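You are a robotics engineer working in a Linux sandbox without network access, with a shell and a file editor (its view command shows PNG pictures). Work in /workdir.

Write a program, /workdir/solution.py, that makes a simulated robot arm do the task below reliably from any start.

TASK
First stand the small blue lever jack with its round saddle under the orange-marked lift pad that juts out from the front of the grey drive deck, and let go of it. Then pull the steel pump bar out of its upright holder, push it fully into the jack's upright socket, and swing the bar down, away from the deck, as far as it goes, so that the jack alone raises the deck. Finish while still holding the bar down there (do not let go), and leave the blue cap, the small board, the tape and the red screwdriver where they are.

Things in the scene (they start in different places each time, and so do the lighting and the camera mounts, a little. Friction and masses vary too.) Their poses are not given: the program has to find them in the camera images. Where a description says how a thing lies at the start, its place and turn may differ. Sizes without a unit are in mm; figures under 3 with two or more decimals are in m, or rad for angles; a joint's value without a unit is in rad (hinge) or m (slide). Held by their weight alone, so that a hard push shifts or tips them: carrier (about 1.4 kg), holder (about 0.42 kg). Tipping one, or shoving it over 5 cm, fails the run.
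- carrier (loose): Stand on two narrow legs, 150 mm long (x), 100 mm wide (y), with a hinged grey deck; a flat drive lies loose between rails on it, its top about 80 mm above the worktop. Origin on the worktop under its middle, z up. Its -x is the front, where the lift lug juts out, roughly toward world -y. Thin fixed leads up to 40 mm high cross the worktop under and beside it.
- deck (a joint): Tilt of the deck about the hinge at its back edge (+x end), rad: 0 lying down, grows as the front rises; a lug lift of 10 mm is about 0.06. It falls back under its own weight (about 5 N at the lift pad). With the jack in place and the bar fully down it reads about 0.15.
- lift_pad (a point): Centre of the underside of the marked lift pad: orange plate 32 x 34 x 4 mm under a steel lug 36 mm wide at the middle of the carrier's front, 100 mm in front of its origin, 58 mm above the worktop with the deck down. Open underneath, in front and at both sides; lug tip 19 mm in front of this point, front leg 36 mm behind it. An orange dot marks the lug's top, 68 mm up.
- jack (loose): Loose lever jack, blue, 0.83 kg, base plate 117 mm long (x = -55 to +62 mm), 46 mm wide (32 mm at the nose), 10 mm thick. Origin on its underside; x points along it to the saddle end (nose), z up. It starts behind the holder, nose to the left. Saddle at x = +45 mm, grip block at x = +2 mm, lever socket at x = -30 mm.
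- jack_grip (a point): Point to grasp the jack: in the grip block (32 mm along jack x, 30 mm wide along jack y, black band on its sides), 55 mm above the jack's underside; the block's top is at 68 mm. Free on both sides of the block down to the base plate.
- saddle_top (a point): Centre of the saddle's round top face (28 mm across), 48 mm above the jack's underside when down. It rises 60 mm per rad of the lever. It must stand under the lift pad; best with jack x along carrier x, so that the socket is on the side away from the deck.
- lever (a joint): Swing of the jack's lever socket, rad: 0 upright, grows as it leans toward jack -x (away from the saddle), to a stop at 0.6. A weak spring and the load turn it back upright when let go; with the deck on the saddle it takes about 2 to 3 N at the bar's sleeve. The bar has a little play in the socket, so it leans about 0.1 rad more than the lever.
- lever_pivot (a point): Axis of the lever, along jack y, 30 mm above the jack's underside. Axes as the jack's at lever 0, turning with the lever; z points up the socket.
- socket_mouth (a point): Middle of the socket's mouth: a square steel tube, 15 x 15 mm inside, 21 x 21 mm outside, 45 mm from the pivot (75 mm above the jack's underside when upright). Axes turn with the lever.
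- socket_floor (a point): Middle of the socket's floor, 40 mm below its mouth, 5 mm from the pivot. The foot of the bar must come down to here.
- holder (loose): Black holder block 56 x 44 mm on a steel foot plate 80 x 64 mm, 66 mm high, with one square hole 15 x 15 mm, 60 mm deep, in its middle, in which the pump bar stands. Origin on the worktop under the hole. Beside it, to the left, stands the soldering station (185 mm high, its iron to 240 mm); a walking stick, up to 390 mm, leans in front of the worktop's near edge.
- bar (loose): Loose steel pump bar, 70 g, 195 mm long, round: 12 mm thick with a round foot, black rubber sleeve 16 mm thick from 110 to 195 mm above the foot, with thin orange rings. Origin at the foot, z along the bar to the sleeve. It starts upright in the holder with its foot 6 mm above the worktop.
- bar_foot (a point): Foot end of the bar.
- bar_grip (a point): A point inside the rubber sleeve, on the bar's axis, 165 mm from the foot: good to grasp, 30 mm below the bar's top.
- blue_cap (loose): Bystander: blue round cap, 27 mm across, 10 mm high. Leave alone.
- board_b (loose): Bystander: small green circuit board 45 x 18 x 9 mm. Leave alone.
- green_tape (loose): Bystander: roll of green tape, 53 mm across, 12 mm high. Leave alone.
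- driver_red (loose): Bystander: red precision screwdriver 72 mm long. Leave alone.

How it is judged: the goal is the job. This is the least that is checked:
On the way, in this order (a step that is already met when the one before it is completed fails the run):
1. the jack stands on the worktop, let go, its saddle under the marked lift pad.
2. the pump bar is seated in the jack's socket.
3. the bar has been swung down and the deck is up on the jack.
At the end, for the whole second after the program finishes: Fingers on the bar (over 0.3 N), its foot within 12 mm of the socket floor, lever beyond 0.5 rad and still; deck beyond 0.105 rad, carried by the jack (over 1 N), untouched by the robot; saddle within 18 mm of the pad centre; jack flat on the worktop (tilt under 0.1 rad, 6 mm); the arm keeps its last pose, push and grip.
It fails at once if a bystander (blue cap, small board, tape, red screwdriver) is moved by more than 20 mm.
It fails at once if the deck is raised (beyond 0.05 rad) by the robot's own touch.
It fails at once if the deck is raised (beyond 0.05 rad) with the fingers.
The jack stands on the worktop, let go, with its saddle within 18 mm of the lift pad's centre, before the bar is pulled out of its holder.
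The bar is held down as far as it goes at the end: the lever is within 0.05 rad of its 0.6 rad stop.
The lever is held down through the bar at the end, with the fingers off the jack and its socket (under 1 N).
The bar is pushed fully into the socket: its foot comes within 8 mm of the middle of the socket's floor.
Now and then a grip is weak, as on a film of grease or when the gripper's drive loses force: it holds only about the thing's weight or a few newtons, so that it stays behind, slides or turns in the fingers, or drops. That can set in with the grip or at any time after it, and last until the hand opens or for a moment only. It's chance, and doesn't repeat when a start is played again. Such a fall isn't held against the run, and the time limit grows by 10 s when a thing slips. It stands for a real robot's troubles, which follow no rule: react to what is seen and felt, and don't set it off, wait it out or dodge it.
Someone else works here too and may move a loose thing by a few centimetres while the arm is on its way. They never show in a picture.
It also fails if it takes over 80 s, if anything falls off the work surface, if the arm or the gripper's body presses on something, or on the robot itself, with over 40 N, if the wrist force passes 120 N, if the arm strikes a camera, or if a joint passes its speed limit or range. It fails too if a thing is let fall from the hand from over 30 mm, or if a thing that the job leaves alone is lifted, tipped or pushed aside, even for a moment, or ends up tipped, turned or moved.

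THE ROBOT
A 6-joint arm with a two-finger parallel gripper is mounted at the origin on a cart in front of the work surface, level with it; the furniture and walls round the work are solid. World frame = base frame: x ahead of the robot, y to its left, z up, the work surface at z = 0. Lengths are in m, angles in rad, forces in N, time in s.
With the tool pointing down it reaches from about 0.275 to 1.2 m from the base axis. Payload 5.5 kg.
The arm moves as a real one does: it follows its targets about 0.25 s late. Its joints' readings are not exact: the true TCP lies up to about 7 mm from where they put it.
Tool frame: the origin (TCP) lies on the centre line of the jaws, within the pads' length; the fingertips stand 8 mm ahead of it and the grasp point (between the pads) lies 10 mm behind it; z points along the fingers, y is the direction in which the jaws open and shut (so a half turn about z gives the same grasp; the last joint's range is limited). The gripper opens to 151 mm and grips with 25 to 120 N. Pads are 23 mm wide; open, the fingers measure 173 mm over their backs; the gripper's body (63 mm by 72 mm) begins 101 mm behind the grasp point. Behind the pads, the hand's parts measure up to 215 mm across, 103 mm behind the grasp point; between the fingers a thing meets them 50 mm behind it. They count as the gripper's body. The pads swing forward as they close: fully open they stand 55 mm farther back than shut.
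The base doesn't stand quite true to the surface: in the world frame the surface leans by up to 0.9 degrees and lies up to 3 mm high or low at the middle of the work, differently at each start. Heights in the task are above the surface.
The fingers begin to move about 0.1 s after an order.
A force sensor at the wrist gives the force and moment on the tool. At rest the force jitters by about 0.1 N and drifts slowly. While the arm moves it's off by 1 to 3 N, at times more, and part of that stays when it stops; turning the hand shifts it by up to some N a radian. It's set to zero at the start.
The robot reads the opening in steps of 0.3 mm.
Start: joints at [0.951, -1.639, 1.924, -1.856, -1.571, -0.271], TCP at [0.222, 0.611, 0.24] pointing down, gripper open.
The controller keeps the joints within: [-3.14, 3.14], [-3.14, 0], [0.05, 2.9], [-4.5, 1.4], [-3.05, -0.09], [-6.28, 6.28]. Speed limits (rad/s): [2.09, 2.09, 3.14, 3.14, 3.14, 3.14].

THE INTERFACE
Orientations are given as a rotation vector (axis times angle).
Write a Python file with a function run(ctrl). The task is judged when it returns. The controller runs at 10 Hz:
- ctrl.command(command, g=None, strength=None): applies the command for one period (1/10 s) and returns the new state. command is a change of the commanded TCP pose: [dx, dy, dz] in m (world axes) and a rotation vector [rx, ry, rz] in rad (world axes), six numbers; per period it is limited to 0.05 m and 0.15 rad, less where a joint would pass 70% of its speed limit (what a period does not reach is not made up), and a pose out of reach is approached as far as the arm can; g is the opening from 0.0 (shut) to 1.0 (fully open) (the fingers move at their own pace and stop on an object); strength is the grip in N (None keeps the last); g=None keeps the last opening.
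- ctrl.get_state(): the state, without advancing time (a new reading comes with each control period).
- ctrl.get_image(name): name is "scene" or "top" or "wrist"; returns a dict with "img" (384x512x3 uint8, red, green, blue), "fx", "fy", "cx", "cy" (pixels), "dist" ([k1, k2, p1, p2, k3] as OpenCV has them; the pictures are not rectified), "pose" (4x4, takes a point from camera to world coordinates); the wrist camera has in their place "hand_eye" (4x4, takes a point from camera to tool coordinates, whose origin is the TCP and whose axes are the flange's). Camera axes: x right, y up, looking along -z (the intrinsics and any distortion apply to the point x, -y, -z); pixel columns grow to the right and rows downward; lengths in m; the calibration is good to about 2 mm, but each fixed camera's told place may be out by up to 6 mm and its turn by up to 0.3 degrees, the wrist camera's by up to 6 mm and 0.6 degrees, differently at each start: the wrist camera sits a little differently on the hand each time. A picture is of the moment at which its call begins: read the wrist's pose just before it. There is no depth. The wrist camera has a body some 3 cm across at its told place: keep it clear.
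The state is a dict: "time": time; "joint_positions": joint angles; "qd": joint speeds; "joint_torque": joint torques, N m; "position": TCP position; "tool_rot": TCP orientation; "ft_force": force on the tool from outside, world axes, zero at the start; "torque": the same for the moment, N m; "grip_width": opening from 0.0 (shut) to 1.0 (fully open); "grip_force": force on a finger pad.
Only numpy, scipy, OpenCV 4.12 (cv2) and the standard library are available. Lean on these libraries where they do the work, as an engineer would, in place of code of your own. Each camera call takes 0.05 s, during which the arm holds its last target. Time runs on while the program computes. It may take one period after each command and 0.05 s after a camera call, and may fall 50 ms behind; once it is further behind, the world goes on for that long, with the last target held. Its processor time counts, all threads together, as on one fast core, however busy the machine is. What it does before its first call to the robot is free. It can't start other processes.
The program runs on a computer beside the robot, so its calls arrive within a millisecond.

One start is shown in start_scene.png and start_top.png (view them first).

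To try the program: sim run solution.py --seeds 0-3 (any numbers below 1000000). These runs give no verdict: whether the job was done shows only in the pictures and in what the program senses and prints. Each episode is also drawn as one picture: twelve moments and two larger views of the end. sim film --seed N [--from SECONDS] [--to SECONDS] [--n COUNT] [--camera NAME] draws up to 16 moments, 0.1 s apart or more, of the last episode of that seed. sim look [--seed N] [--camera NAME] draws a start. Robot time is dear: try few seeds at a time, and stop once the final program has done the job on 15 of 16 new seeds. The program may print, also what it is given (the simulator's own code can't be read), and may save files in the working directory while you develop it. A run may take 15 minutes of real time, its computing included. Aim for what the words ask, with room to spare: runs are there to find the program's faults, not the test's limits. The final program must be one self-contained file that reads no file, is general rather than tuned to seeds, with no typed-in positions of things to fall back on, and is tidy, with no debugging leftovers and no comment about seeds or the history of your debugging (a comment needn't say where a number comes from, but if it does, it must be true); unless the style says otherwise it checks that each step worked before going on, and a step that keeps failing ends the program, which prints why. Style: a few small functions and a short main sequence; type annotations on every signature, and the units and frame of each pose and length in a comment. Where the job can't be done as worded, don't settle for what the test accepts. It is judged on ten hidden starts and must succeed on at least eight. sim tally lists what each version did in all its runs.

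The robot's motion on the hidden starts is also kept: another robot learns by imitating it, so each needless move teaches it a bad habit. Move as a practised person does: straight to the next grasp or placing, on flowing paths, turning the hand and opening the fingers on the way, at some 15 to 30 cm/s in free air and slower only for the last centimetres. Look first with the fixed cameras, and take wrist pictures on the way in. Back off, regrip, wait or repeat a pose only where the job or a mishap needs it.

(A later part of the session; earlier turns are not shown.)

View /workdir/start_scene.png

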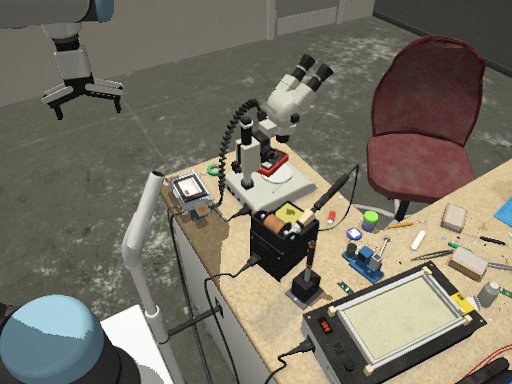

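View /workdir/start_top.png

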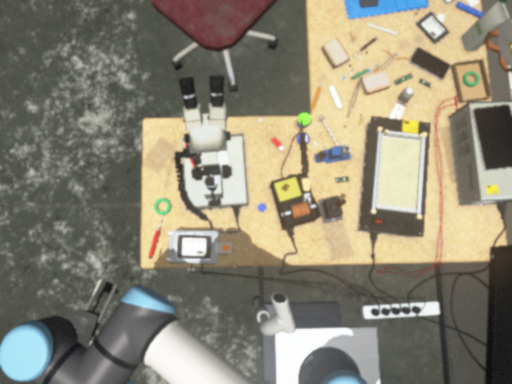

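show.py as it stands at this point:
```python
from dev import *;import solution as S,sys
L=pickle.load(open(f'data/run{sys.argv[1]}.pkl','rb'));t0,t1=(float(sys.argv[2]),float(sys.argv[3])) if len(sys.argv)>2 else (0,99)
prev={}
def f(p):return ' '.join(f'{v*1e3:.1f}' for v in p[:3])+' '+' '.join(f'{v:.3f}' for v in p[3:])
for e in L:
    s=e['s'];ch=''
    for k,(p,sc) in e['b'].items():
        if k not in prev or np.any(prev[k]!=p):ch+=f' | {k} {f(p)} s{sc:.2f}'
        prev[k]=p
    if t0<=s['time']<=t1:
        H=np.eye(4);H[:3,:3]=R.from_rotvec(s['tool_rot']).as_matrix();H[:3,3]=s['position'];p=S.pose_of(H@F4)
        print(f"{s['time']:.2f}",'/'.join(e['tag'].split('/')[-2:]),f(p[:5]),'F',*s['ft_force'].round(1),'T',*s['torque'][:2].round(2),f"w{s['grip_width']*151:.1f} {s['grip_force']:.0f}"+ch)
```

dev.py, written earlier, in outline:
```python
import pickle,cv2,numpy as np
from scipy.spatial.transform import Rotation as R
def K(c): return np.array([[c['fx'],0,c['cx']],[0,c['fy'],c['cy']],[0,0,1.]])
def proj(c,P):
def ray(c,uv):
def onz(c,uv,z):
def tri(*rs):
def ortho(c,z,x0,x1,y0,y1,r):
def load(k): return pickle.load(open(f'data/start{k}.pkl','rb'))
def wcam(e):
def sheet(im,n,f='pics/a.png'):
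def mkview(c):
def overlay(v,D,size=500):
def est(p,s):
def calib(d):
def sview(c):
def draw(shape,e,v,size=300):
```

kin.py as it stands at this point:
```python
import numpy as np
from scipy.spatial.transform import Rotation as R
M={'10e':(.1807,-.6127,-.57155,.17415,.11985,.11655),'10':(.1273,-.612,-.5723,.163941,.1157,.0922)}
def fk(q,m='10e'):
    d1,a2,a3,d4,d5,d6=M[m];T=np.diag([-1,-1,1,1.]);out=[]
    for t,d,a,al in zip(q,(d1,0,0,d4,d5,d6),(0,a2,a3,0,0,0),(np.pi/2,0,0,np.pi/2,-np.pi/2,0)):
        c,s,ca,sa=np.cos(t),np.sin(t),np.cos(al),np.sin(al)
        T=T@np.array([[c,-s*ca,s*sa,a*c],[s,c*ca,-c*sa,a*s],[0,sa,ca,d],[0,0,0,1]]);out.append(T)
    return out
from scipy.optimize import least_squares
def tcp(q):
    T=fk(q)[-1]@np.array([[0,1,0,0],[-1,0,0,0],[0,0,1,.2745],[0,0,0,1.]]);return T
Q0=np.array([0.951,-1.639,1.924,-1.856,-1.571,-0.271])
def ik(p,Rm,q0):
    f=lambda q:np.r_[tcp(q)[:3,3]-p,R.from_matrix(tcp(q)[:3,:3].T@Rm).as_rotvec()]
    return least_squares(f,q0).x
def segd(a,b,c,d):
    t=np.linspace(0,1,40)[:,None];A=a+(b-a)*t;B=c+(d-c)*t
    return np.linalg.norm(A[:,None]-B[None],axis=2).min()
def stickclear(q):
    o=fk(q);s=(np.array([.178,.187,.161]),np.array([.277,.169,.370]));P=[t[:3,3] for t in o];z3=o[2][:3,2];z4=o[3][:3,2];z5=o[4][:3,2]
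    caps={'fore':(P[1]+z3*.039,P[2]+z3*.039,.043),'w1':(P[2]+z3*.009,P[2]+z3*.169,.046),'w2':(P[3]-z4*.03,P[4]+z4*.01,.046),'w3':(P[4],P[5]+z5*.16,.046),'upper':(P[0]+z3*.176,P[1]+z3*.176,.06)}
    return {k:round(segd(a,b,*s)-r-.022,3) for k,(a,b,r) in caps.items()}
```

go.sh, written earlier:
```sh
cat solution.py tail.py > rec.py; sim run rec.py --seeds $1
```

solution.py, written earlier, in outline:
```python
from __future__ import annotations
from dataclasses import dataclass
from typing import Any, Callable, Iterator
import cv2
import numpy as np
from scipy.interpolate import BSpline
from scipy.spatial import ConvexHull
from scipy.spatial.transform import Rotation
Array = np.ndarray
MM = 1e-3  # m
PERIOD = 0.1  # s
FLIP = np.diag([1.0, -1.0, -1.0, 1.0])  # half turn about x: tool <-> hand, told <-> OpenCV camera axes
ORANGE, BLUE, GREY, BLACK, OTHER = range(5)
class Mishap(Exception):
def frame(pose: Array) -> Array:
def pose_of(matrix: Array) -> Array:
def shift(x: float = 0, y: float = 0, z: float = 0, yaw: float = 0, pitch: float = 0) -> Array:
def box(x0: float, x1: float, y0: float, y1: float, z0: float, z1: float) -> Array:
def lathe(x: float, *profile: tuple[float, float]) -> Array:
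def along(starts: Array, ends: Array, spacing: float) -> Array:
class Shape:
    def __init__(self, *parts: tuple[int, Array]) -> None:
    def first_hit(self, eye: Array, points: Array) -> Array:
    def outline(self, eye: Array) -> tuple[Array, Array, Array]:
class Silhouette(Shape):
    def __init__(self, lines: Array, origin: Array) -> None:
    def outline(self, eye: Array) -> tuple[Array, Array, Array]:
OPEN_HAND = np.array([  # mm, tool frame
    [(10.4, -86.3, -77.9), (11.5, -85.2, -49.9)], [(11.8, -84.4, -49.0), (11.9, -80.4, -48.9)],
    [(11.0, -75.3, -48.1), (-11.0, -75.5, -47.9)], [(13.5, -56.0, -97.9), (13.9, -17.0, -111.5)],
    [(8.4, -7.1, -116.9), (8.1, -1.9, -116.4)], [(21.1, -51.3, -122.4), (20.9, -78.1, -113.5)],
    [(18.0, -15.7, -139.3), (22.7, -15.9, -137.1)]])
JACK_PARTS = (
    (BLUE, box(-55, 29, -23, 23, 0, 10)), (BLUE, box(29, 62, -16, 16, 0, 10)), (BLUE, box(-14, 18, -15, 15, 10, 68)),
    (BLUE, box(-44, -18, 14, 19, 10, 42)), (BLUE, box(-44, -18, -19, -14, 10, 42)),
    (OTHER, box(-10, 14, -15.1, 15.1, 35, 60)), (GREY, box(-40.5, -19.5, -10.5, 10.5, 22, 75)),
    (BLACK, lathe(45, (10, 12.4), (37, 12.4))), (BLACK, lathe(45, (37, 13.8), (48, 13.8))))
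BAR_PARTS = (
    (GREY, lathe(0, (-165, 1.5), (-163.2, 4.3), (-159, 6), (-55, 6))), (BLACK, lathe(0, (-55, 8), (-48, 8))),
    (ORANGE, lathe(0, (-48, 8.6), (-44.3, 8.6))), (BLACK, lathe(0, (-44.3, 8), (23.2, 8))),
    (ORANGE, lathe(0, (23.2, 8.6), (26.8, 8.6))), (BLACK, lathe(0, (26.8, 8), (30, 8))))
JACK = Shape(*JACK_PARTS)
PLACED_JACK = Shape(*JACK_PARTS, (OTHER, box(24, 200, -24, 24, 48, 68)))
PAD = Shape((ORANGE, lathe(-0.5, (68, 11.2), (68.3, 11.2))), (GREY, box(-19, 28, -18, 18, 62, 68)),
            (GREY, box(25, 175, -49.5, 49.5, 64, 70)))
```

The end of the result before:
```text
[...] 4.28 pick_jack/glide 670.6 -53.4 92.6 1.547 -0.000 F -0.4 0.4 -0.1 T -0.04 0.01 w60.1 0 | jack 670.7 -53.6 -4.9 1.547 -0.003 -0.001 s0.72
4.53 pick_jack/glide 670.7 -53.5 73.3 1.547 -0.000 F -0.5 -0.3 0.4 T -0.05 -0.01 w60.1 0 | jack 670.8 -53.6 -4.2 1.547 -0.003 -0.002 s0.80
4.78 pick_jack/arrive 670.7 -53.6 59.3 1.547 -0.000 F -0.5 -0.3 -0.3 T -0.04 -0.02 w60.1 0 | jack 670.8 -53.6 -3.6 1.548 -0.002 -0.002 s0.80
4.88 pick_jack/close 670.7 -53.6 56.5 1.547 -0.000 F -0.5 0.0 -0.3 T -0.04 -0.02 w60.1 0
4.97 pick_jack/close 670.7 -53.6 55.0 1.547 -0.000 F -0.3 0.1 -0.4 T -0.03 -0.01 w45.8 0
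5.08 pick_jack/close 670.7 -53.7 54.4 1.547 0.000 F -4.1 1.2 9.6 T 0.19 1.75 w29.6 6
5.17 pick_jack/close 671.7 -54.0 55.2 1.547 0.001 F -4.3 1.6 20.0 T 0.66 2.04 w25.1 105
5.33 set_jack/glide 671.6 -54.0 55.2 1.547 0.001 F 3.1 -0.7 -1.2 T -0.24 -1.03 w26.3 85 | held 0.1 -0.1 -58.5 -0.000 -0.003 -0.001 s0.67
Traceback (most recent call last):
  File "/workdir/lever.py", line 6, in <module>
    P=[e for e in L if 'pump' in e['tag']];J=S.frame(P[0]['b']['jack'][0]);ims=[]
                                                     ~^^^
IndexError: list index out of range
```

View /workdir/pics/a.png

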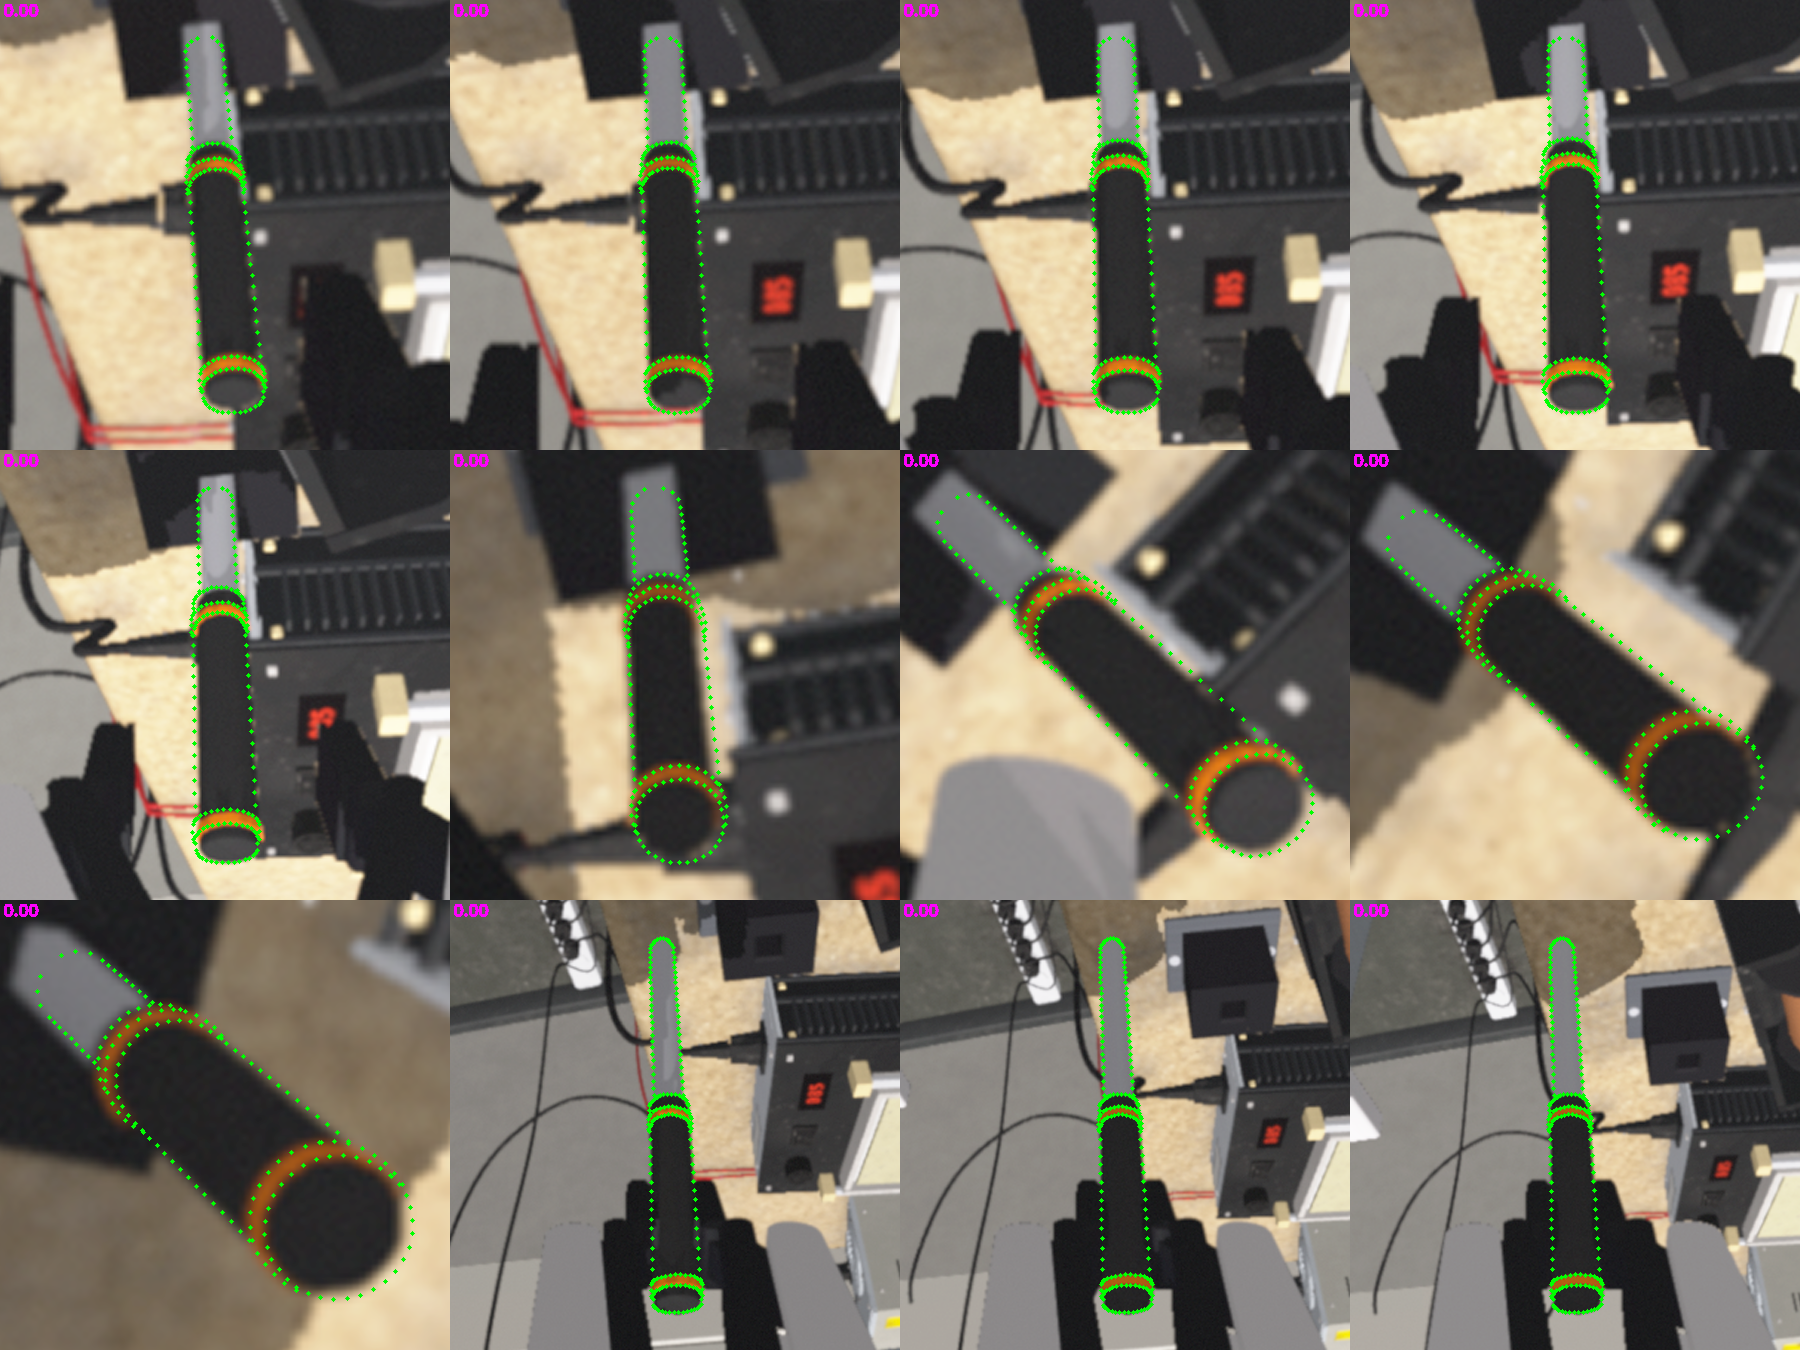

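```bash
cd /workdir; python3 show.py 66662 5 9 | cut -c1-150; sh go.sh 5 | tee out.txt; k=$(grep -o "log [0-9]*" out.txt | cut -c5-); python3 show.py $k 5 99| grep -E "\||close|arrive|insert_bar " | cut -c1-200; python3 lever.py $k
```

View /workdir/pics/a.png

```text
5.08 pick_jack/close 670.7 -53.7 54.4 1.547 0.000 F -4.1 1.2 9.6 T 0.19 1.75 w29.6 6
5.17 pick_jack/close 671.7 -54.0 55.2 1.547 0.001 F -4.3 1.6 20.0 T 0.66 2.04 w25.1 105
5.33 set_jack/glide 671.6 -54.0 55.2 1.547 0.001 F 3.1 -0.7 -1.2 T -0.24 -1.03 w26.3 85 | held 0.1 -0.1 -58.5 -0.000 -0.003 -0.001 s0.67
5.42 set_jack/glide 670.6 -53.6 57.0 1.547 -0.000 F 1.1 -0.1 -3.8 T -0.04 -0.53 w28.8 25
5.58 set_jack/glide 670.6 -53.6 68.2 1.547 -0.000 F 1.5 -0.3 -3.1 T -0.05 -0.11 w28.8 19
5.67 set_jack/glide 670.7 -53.6 80.4 1.547 -0.000 F 0.3 -1.3 -2.1 T -0.03 -0.06 w19.3 0
seed 5: ran (25.58 s, 0.23 s of it while the program computed)
  peaks (forces smoothed over 0.04 s; joint_speed as a share of its limit): {'wrist_N': 21.84, 'joint_speed': 0.28}
  printed:
    log 66662
seed 5 drawn, picture: /workdir/pics/film_36_5.png
1 run
5.02 pick_jack/close 670.7 -53.6 55.1 1.547 -0.000 F 0.1 0.2 -0.2 T -0.03 -0.01 w45.8 0
5.12 pick_jack/close 670.7 -53.6 54.4 1.547 0.000 F -3.9 1.0 9.7 T 0.19 1.71 w29.6 6
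5.22 pick_jack/close 671.7 -54.0 55.3 1.547 0.001 F -4.4 1.4 20.4 T 0.65 2.05 w25.1 105
5.37 set_jack/glide 671.6 -53.9 55.4 1.547 0.001 F 1.5 -0.5 5.8 T -0.16 -0.36 w25.1 103 | held 0.1 -0.1 -58.5 -0.000 -0.003 -0.000 s0.68
8.12 set_jack/glide 414.1 219.8 239.6 1.500 0.092 F -0.4 -0.1 -7.7 T 0.91 0.31 w24.9 103 | pad 410.1 316.3 -5.4 1.496 -0.000 -0.000 s0.92
8.37 set_jack/glide 405.5 228.5 188.5 1.497 0.129 F 0.8 -0.0 -8.8 T 0.92 -0.0 w24.9 103 | pad 410.7 315.6 -5.1 1.496 -0.000 0.000 s0.94
8.62 set_jack/glide 404.2 230.0 146.5 1.496 0.156 F -0.1 1.8 -8.4 T 1.07 -0.06 w24.9 103 | pad 410.9 315.1 -5.3 1.494 -0.000 0.000 s0.92
8.87 set_jack/glide 403.9 230.2 118.4 1.495 0.169 F 0.7 -0.3 -8.0 T 1.13 -0.11 w24.9 103 | pad 411.1 314.8 -4.9 1.493 -0.000 0.000 s0.92
9.12 set_jack/glide 403.9 230.2 98.7 1.494 0.172 F -0.3 0.8 -7.2 T 1.16 -0.11 w24.9 103 | pad 411.2 314.7 -4.2 1.491 -0.000 0.001 s0.79
9.37 set_jack/glide 403.9 230.6 81.1 1.492 0.172 F 0.1 0.2 -7.9 T 1.01 -0.12 w24.9 103 | pad 411.1 314.7 -3.1 1.491 -0.000 0.002 s0.82
9.62 set_jack/glide 404.1 237.4 69.2 1.492 0.145 F 0.4 -0.6 -7.7 T 0.91 -0.11 w24.9 103 | pad 411.2 314.5 -2.0 1.492 0.000 0.002 s0.82
9.87 set_jack/glide 405.1 249.3 64.9 1.492 0.094 F 0.0 0.1 -7.7 T 0.61 -0.09 w24.9 103 | pad 411.2 314.2 -1.6 1.492 -0.000 0.002 s0.75
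10.12 set_jack/glide 406.1 261.3 61.2 1.492 0.037 F 0.5 -0.2 -5.9 T 0.21 -0.06 w24.9 103 | pad 411.3 314.2 -1.3 1.492 -0.002 0.000 s0.87
10.22 set_jack/arrive 406.8 264.5 59.8 1.492 0.021 F 0.3 -1.6 -0.8 T -0.12 0.05 w24.9 104
10.32 set_jack/arrive 407.4 266.4 59.0 1.492 0.012 F -0.3 -2.3 3.4 T -0.35 0.16 w24.9 105
10.42 set_jack/arrive 408.0 267.5 58.8 1.492 0.007 F -1.7 -3.4 12.6 T -0.86 1.0 w24.9 106
10.52 set_jack/arrive 408.4 268.0 58.8 1.492 0.005 F -2.7 -3.5 15.8 T -1.11 1.27 w24.9 107
10.62 set_jack/let_go 408.6 268.3 58.8 1.492 0.004 F -2.5 -3.9 17.2 T -1.27 1.39 w24.9 107 | jack 408.5 267.8 0.2 1.492 0.002 -0.001 s0.00
10.97 pick_bar/glide 407.5 268.4 57.9 1.492 0.003 F 0.4 -0.1 -0.2 T -0.02 -0.02 w60.1 0 | jack 407.9 267.6 0.3 1.491 0.002 -0.001 s0.71 | pad 411.4 314.3 -1.2 1.492 -0.004 -0.001 s0.88 | bar 433.1 -46
12.62 pick_bar/glide 433.1 69.0 263.1 1.490 0.523 F 0.6 -0.0 0.6 T 1.52 -0.12 w50.0 0 | bar 434.8 -48.0 168.4 1.491 -0.006 -0.004 s0.77
12.87 pick_bar/glide 438.2 18.8 243.7 1.491 0.594 F 0.8 0.5 0.1 T 1.71 -0.17 w50.0 0 | bar 434.9 -50.4 166.4 1.491 -0.017 -0.003 s0.79
13.12 pick_bar/glide 438.1 -14.3 213.3 1.491 0.615 F 0.2 0.7 -1.7 T 1.81 -0.17 w50.0 0 | bar 435.0 -51.7 165.6 1.491 -0.024 -0.003 s0.78
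13.37 pick_bar/glide 436.6 -34.3 189.0 1.491 0.619 F 0.0 0.4 -0.5 T 1.84 -0.17 w50.0 0 | bar 435.1 -52.1 165.7 1.491 -0.029 -0.003 s0.78
13.62 pick_bar/glide 435.7 -46.4 173.3 1.491 0.620 F -0.1 0.4 -0.4 T 1.81 -0.15 w50.0 0 | bar 435.2 -51.8 166.4 1.491 -0.031 -0.003 s0.82
13.87 pick_bar/arrive 435.0 -54.6 162.3 1.491 0.620 F 0.0 -0.5 -0.0 T 1.82 -0.16 w50.0 0 | bar 435.4 -51.5 167.0 1.491 -0.033 -0.003 s0.83
13.97 pick_bar/arrive 434.8 -56.1 160.2 1.491 0.620 F 0.3 -0.2 0.4 T 1.8 -0.14 w50.0 0
14.07 pick_bar/close 434.8 -56.9 159.2 1.491 0.620 F 0.1 -0.3 -0.0 T 1.8 -0.15 w50.0 0
14.17 pick_bar/close 434.7 -57.3 158.7 1.491 0.620 F -0.0 -0.0 0.2 T 1.82 -0.15 w35.8 0
14.27 pick_bar/close 434.7 -57.5 158.5 1.491 0.620 F 0.3 -0.1 0.0 T 1.82 -0.16 w19.6 0
14.37 pick_bar/close 435.1 -57.7 158.8 1.491 0.620 F -0.4 0.4 5.1 T 0.97 0.17 w11.5 100
14.52 insert_bar/glide 435.0 -57.7 159.0 1.491 0.620 F 0.2 0.7 1.5 T 1.7 -0.23 w11.5 101 | held 0.0 -0.4 10.3 0.000 -0.661 0.002 s0.72
14.77 insert_bar/glide 434.7 -57.6 172.8 1.491 0.620 F 0.2 0.3 -1.4 T 2.04 -0.15 w11.5 101 | held -0.0 -0.4 10.2 -0.000 -0.660 0.001 s0.73
15.02 insert_bar/glide 435.3 -57.6 211.8 1.491 0.620 F 1.6 1.6 -0.5 T 2.02 -0.25 w11.5 101 | held -0.1 -0.4 10.1 -0.000 -0.660 0.001 s0.76
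15.27 insert_bar/glide 422.7 -48.4 253.2 1.490 0.637 F -1.3 -1.5 -0.3 T 1.7 -0.14 w11.5 101 | held -0.1 -0.4 10.0 -0.000 -0.662 0.001 s0.82
15.52 insert_bar/glide 410.8 -5.2 264.6 1.491 0.653 F -0.9 -0.6 -2.6 T 1.97 -0.15 w11.5 101 | held -0.1 -0.4 10.0 -0.000 -0.662 0.001 s0.85
15.77 insert_bar/glide 407.3 51.4 266.8 1.491 0.659 F -0.2 -0.4 -2.0 T 2.07 -0.16 w11.5 101 | held -0.1 -0.4 9.9 -0.001 -0.663 0.001 s0.88
16.02 insert_bar/glide 406.3 107.5 266.9 1.491 0.661 F -0.2 -0.1 -0.7 T 2.12 -0.17 w11.5 101 | held -0.1 -0.4 10.0 -0.001 -0.662 0.001 s0.88
16.27 insert_bar/glide 405.7 155.8 264.8 1.491 0.661 F 0.8 -0.2 -0.4 T 2.15 -0.17 w11.5 101 | held -0.1 -0.4 10.0 -0.000 -0.662 0.001 s0.88
16.52 insert_bar/glide 405.1 191.1 260.6 1.491 0.661 F 0.3 0.2 -0.5 T 2.14 -0.17 w11.5 101 | held -0.1 -0.4 10.0 -0.000 -0.662 0.001 s0.86
16.77 insert_bar/glide 404.8 212.8 255.5 1.491 0.661 F -0.7 -0.3 0.5 T 2.06 -0.15 w11.5 101 | held -0.1 -0.4 9.9 -0.000 -0.662 0.002 s0.86
17.02 insert_bar/glide 404.7 226.5 246.9 1.491 0.662 F 0.3 0.7 0.1 T 2.17 -0.17 w11.5 101 | held -0.1 -0.4 9.8 -0.000 -0.662 0.002 s0.88
17.12 insert_bar/arrive 404.6 229.1 243.9 1.491 0.662 F 0.2 -0.2 -0.9 T 2.14 -0.16 w11.5 101
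17.22 insert_bar/arrive 404.5 230.5 242.2 1.491 0.662 F 0.7 0.2 -1.1 T 2.15 -0.19 w11.5 101
17.32 insert_bar/arrive 404.6 231.2 241.2 1.490 0.662 F -0.0 0.1 -0.5 T 2.14 -0.18 w11.5 101
17.42 insert_bar/arrive 404.5 231.5 240.8 1.490 0.662 F -0.0 0.2 -0.8 T 2.13 -0.19 w11.5 101
18.82 insert_bar/arrive 404.5 231.8 199.0 1.490 0.662 F 0.4 0.1 -1.1 T 2.12 -0.18 w11.5 101
18.92 insert_bar/arrive 404.5 231.8 197.2 1.490 0.662 F 0.1 0.1 -0.8 T 2.11 -0.17 w11.5 101
19.02 insert_bar 404.5 231.8 196.2 1.490 0.662 F 0.1 0.3 0.1 T 1.94 -0.12 w11.5 101
19.12 insert_bar 404.7 231.8 195.8 1.490 0.662 F -0.7 0.2 6.0 T 0.63 0.31 w11.5 101
-3.4650675128999815 [ 0.0886  0.0946 -0.523 ]
19.32 lean 0.001 Tsens 3.23 Mpiv 1.18 F [ 0.8  1.6 14.5]
19.42 lean 0.013 Tsens 1.74 Mpiv 0.61 F [0.3 0.4 7.9] jack [ 0.6549  0.5483 -0.4356  3.0901] 0.91 held [  -0.2902    9.5173 -660.5251]
19.57 lean 0.051 Tsens -0.03 Mpiv 0.30 F [ 0.8 -0.5 -0.2]
19.67 lean 0.083 Tsens -0.05 Mpiv 0.83 F [ 1.9  0.  -1. ] jack [ 0.8629  0.5966 -0.441   2.3761] 0.90 held [  -0.1304    9.8896 -660.01  ]
19.82 lean 0.137 Tsens -0.41 Mpiv 0.27 F [ 1.6 -0.7 -0.4]
19.92 lean 0.173 Tsens -0.65 Mpiv -0.09 F [ 1.3 -1.3 -0.5] jack [ 1.038   0.4166 -0.4638  1.377 ] 0.90 held [   0.0756   10.262  -665.7484]
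20.07 lean 0.229 Tsens -0.64 Mpiv -0.21 F [ 1.   0.8 -0.2]
20.17 lean 0.266 Tsens -0.61 Mpiv -0.16 F [ 1.1 -0.7 -0.2] jack [ 1.5275  0.2723 -0.334  -6.7498] 0.92 held [   0.0767   10.2679 -663.9462]
20.32 lean 0.322 Tsens -0.60 Mpiv -0.01 F [ 1.4 -0.3 -0.2]
20.42 lean 0.359 Tsens -1.07 Mpiv 0.23 F [ 3.2 -0.4  0.7] jack [  1.7631   0.3152  -0.1615 -14.6344] 0.91 held [   0.1553   10.4394 -665.223 ]
20.57 lean 0.415 Tsens -1.02 Mpiv 0.26 F [ 3.  -0.6  2.7]
20.67 lean 0.451 Tsens -0.88 Mpiv -0.27 F [ 1.4 -0.   1.7] jack [ 1.5959  0.3138 -0.2234 -9.8185] 0.89 held [   0.1151   10.4676 -664.5896]
20.82 lean 0.499 Tsens -0.83 Mpiv -0.42 F [1.  0.5 0.5]
20.92 lean 0.527 Tsens -0.70 Mpiv 0.05 F [ 1.4 -0.1  3.3] jack [ 1.3455  0.1502 -0.1668 -2.1947] 0.93 held [   0.1206   10.414  -663.5429]
21.07 lean 0.566 Tsens -0.63 Mpiv 0.34 F [ 1.8 -0.1  3.7]
21.17 lean 0.589 Tsens -0.57 Mpiv -0.08 F [ 0.6 -0.6  3.3] jack [ 1.3705  0.1353 -0.1556 -1.9631] 0.93 held [  -0.0455    9.9055 -665.489 ]
21.32 lean 0.614 Tsens -0.66 Mpiv 0.46 F [ 2.2 -0.8  2.7] jack [ 1.0385  0.1109 -0.0947 -1.393 ] 0.94 held [   0.0485   10.1926 -663.4711]
21.47 lean 0.630 Tsens -0.64 Mpiv 0.16 F [1.5 0.2 2.2] jack [ 0.8451  0.2009 -0.0167 -0.449 ] 0.94 held [   0.0196   10.136  -663.0878]
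21.62 lean 0.642 Tsens -0.60 Mpiv 0.19 F [1.3 1.  2.6] jack [0.916  0.1834 0.034  0.7632] 0.94 held [  -0.009    10.0842 -662.7706]
21.77 lean 0.652 Tsens -0.59 Mpiv 0.13 F [1.1 0.7 2.8] jack [0.8011 0.2055 0.0161 0.2342] 0.94 held [   0.0023   10.0945 -662.3696]
21.92 lean 0.662 Tsens -0.57 Mpiv 0.29 F [1.5 0.8 2.4] jack [0.8118 0.1902 0.0181 0.5792] 0.94 held [   0.0197   10.1699 -661.8712]
22.07 lean 0.673 Tsens -0.52 Mpiv 0.13 F [1.  0.6 2.3] jack [0.6497 0.2174 0.0254 0.698 ] 0.94 held [   0.0056   10.146  -661.2476]
22.22 lean 0.683 Tsens -0.51 Mpiv 0.32 F [1.3 0.3 2.6] jack [0.7285 0.2212 0.0229 0.8568] 0.83 held [   0.0068   10.1435 -661.0789]
22.37 lean 0.693 Tsens -0.47 Mpiv 0.39 F [1.3 0.7 3.1] jack [ 1.792   0.1834 -0.0215  4.9165] 0.87 held [  -0.0278   10.0937 -661.5292]
22.52 lean 0.703 Tsens -0.43 Mpiv -0.00 F [0.3 1.1 2.5] jack [ 1.5376  0.2284 -0.0377  3.4908] 0.79 held [  -0.0678   10.0218 -662.7683]
22.67 lean 0.712 Tsens -0.42 Mpiv 0.43 F [1.3 1.  2.8] jack [ 1.4852  0.2487 -0.0801  3.9702] 0.92 held [  -0.0279   10.0327 -660.8027]
22.82 lean 0.722 Tsens -0.40 Mpiv 0.34 F [0.9 1.1 2.9] jack [ 1.8699  0.244  -0.0911  2.6947] 0.87 held [   0.0101   10.0605 -659.8497]
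22.97 lean 0.732 Tsens -0.35 Mpiv 0.28 F [0.7 1.1 2.7] jack [ 1.539   0.2931 -0.159   0.6047] 0.87 held [   0.0217   10.0647 -659.009 ]
23.12 lean 0.742 Tsens -0.33 Mpiv 0.20 F [0.3 1.1 2.9] jack [ 1.5418  0.3202 -0.2505 -0.303 ] 0.90 held [   0.0086   10.0438 -658.7921]
23.27 lean 0.752 Tsens -0.31 Mpiv 0.26 F [0.4 1.7 3. ] jack [ 1.2997  0.3335 -0.3269 -2.9605] 0.85 held [   0.0307   10.0661 -658.6695]
23.42 lean 0.762 Tsens -0.27 Mpiv 0.30 F [0.2 1.  3.5] jack [ 1.2372  0.386  -0.352  -4.2111] 0.85 held [   0.0131   10.0237 -657.8002]
23.57 lean 0.772 Tsens -0.25 Mpiv 0.22 F [0.1 1.7 3. ] jack [ 1.2622  0.333  -0.3997 -5.3899] 0.85 held [  -0.0005   10.0129 -658.3107]
23.72 lean 0.782 Tsens -0.21 Mpiv 0.14 F [-0.2  2.1  2.9] jack [ 1.3523  0.3562 -0.4003 -5.1435] 0.85 held [   0.0077   10.0257 -658.3205]
23.87 lean 0.792 Tsens -0.16 Mpiv 0.21 F [-0.3  1.5  3.1] jack [ 1.2963  0.3338 -0.4434 -7.1143] 0.90 held [   0.0163   10.052  -658.127 ]
24.02 lean 0.802 Tsens -0.38 Mpiv 0.17 F [-0.2  1.6  4. ] jack [  1.5306   0.3733  -0.5079 -10.0486] 0.85 held [   0.0195   10.0558 -658.1349]
24.17 lean 0.812 Tsens -0.49 Mpiv 0.26 F [-0.1  1.8  4.8] jack [  1.3261   0.3543  -0.6257 -12.2681] 0.85 held [   0.0314   10.0727 -658.6008]
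```

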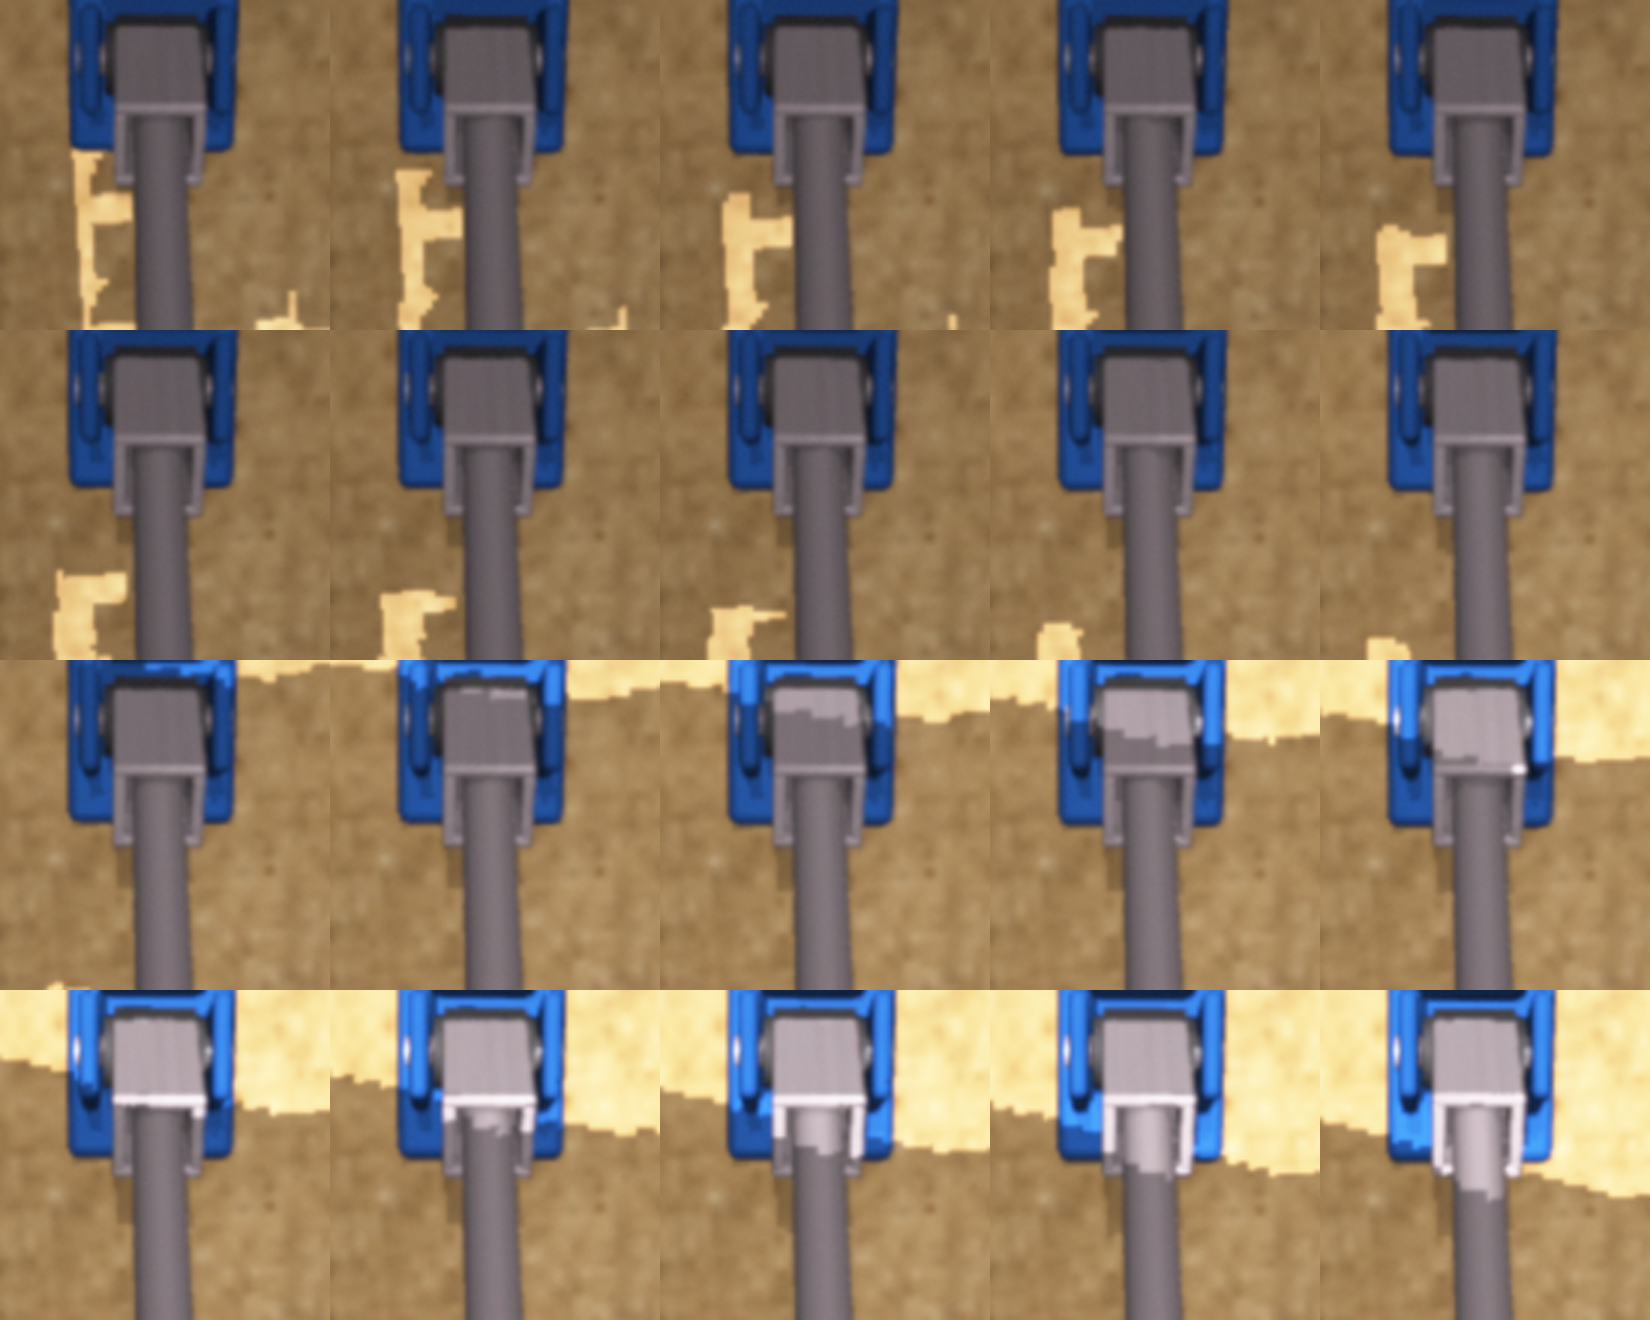

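```bash
cd /workdir; cat > bundle.py <<'E'
from dev import *;import solution as S,sys
from solution import *
def hand(e):
    H=np.eye(4);H[:3,:3]=R.from_rotvec(e['s']['tool_rot']).as_matrix();H[:3,3]=e['s']['position'];return H@F4
import kin
def hand_lag(e,lag):
    q=e['s']['joint_positions'];D=kin.tcp(q-lag*e['s']['qd'])@np.linalg.inv(kin.tcp(q));return D@hand(e)
def parts(p):
    a,b,c,d,r=p
    return ((GREY,lathe(0,(-165,1.5),(-163.2,4.3),(-159,6),(-55,6))),(BLACK,lathe(0,(-55,8),(a,8))),(BLACK,lathe(0,(b,8),(c,8))),(BLACK,lathe(0,(d,8),(30,8))),(ORANGE,lathe(0,(a,r),(b,r))),(ORANGE,lathe(0,(c,r),(d,r))))
groups=[]
for key in sys.argv[1:]:
    L=pickle.load(open(f'data/run{key}.pkl','rb'));M=S.wrist_mount(L[0]['wrist'])
    for name,tag,sh in(('jack','pick_jack/glide','J'),('pad','set_jack/glide','P'),('bar','pick_bar/glide','B'),('held','insert_bar/glide','H')):
        E=[(e,n) for e,n in zip(L,L[1:]) if tag in e['tag'] and 'wrist' in e and name in n['b'] and n['b'][name][1]>.55 and (name=='held' or np.any(n['b'][name][0]!=e['b'][name][0]))]
        if name=='held':E=E[3:8]
        if len(E)<2:continue
        pose=E[-1][1]['b'][name][0].copy();E=[e for e,n in E if np.linalg.norm(n['b'][name][0][:3]-pose[:3])<.012]
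        groups.append([sh,pose,E,M,key])
g=np.array([0,0,0,0,0,-48.05,-44.3,23.2,26.8,8.6]) # f%, k1*100, cx, cy, lag ms, bar dims
def shape(sh,g):
    return JACK if sh=='J' else PAD if sh=='P' else Shape(*parts(g[5:]),(OTHER,box(-8,8,-8,8,-166,-105) if sh=='B' else box(-9,9,-9,9,-25,18)))
def view(e,M,g,sh):
    s=dict(e['wrist']);k=1+g[0]/100;s['fx']*=k;s['fy']*=k;s['dist']=s['dist']+[g[1]/100,0,0,0,0];s['cx']+=g[2];s['cy']+=g[3]
    M=M@shift(z=-.168*(k-1))
    return View(s,M if sh=='H' else hand_lag(e,g[4]/1e3)@M)
for it in range(7):
    rows=[];rhs=[];nv=sum(len(x[2]) for x in groups);n=0;NG=len(g);NP=6*len(groups)
    SH={sh:[shape(sh,g+1e-3*x) for x in np.r_[np.zeros((1,NG)),np.eye(NG)]] for sh in 'JPBH'}
    for gi,(sh,pose,E,M,key) in enumerate(groups):
        for e in E:
            v=view(e,M,g,sh);s0=SH[sh][0];Bd=frame(pose);P,N,C=s0.outline(np.linalg.solve(Bd,v.camera)[:3,3]);px=v.project(P,Bd);k=np.all((px>3)&(px<[508,380]),axis=1);P,N,C,px=P[k],N[k],C[k],px[k]
            ii=[np.argmin(np.linalg.norm(s0.edges[:,:3]-q,axis=1)) for q in P];ac=v.project(P+MM*N,Bd)-px;ac/=np.linalg.norm(ac,axis=1,keepdims=True)
            gap,f=find_edges(v.shot['img'],px,ac,C,5 if it<3 else 3);w=f/(1+(gap/(3 if it<3 else 1.5))**2)
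            Jg=np.array([((view(e,M,g+1e-3*x,sh).project(a.edges[ii,:3] if len(a.edges)==len(s0.edges) else P,Bd)-px)*ac).sum(1)/1e-3 for x,a in zip(np.eye(NG),SH[sh][1:])]).T
            J=np.array([((v.project(P,frame(pose+1e-6*x))-px)*ac).sum(1)/1e-3 for x in np.eye(6)]).T
            Z=np.zeros((len(w),NP+3*nv));Z[:,6*gi:6*gi+6]=J;Z[:,NP+3*n:NP+3+3*n]=J[:,:3];n+=1
            A=np.c_[Jg,Z]*w[:,None];rows.append(A.T@A);rhs.append(A.T@(gap*w))
            if len(rows)>1:rows=[rows[0]+rows[1]];rhs=[rhs[0]+rhs[1]]
    pr=np.r_[[.1,1,100,100,.02]+[.1]*5,np.concatenate([[.01,.01,.01,10 if x[0] in'BH' else .01,.01,.01] for x in groups]),[5]*3*nv]
    Hh=rows[0]+np.diag(pr**2);x=np.linalg.solve(Hh,rhs[0]);g+=x[:NG]
    for gi,gr in enumerate(groups):gr[1]+=x[NG+6*gi:NG+6*gi+6]*1e-3
    print(g.round(2))
print(np.sqrt(np.diag(np.linalg.inv(Hh)))[:NG])
for sh,pose,E,M,key in groups:print(key,sh,len(E),pose)
E
python3 bundle.py 90242 66662
```

```text
[  0.1    0.72  -0.    -0.     0.04 -48.3  -44.61  23.07  26.67   8.7 ]
[  0.2    1.02  -0.01  -0.01   0.32 -48.34 -44.61  23.11  26.67   8.71]
[  0.18   1.25  -0.01  -0.01   0.29 -48.33 -44.6   23.11  26.68   8.71]
[  0.3    1.52  -0.02  -0.02  -0.03 -48.32 -44.63  23.11  26.67   8.69]
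[  0.3    1.66  -0.02  -0.02  -0.21 -48.32 -44.64  23.11  26.66   8.69]
[  0.3    1.88  -0.02  -0.02  -0.18 -48.34 -44.64  23.12  26.67   8.68]
[  0.22   2.07  -0.02  -0.02  -0.2  -48.34 -44.64  23.12  26.67   8.68]
[0.193  0.5774 0.01   0.01   0.4838 0.0979 0.088  0.0782 0.0729 0.0454]
90242 J 7 [ 0.663  -0.041   0.0006  1.2572  0.0039  0.0031]
90242 P 10 [ 0.4019  0.2706  0.0018  1.3413 -0.0127  0.0265]
90242 B 5 [ 0.4518 -0.0524  0.1704  1.3473 -0.0299  0.0001]
90242 H 5 [ 0.0001 -0.0005  0.0095  0.0007 -0.6247  0.0033]
66662 J 7 [ 0.6706 -0.0537 -0.0049  1.5476 -0.0015 -0.0017]
66662 P 9 [ 0.4105  0.3175 -0.001   1.4976 -0.0393  0.0115]
66662 B 6 [ 0.435  -0.0534  0.1649  1.4911 -0.0364 -0.0032]
66662 H 5 [-0.0005 -0.0005  0.0093 -0.0004 -0.6617  0.0014]
```

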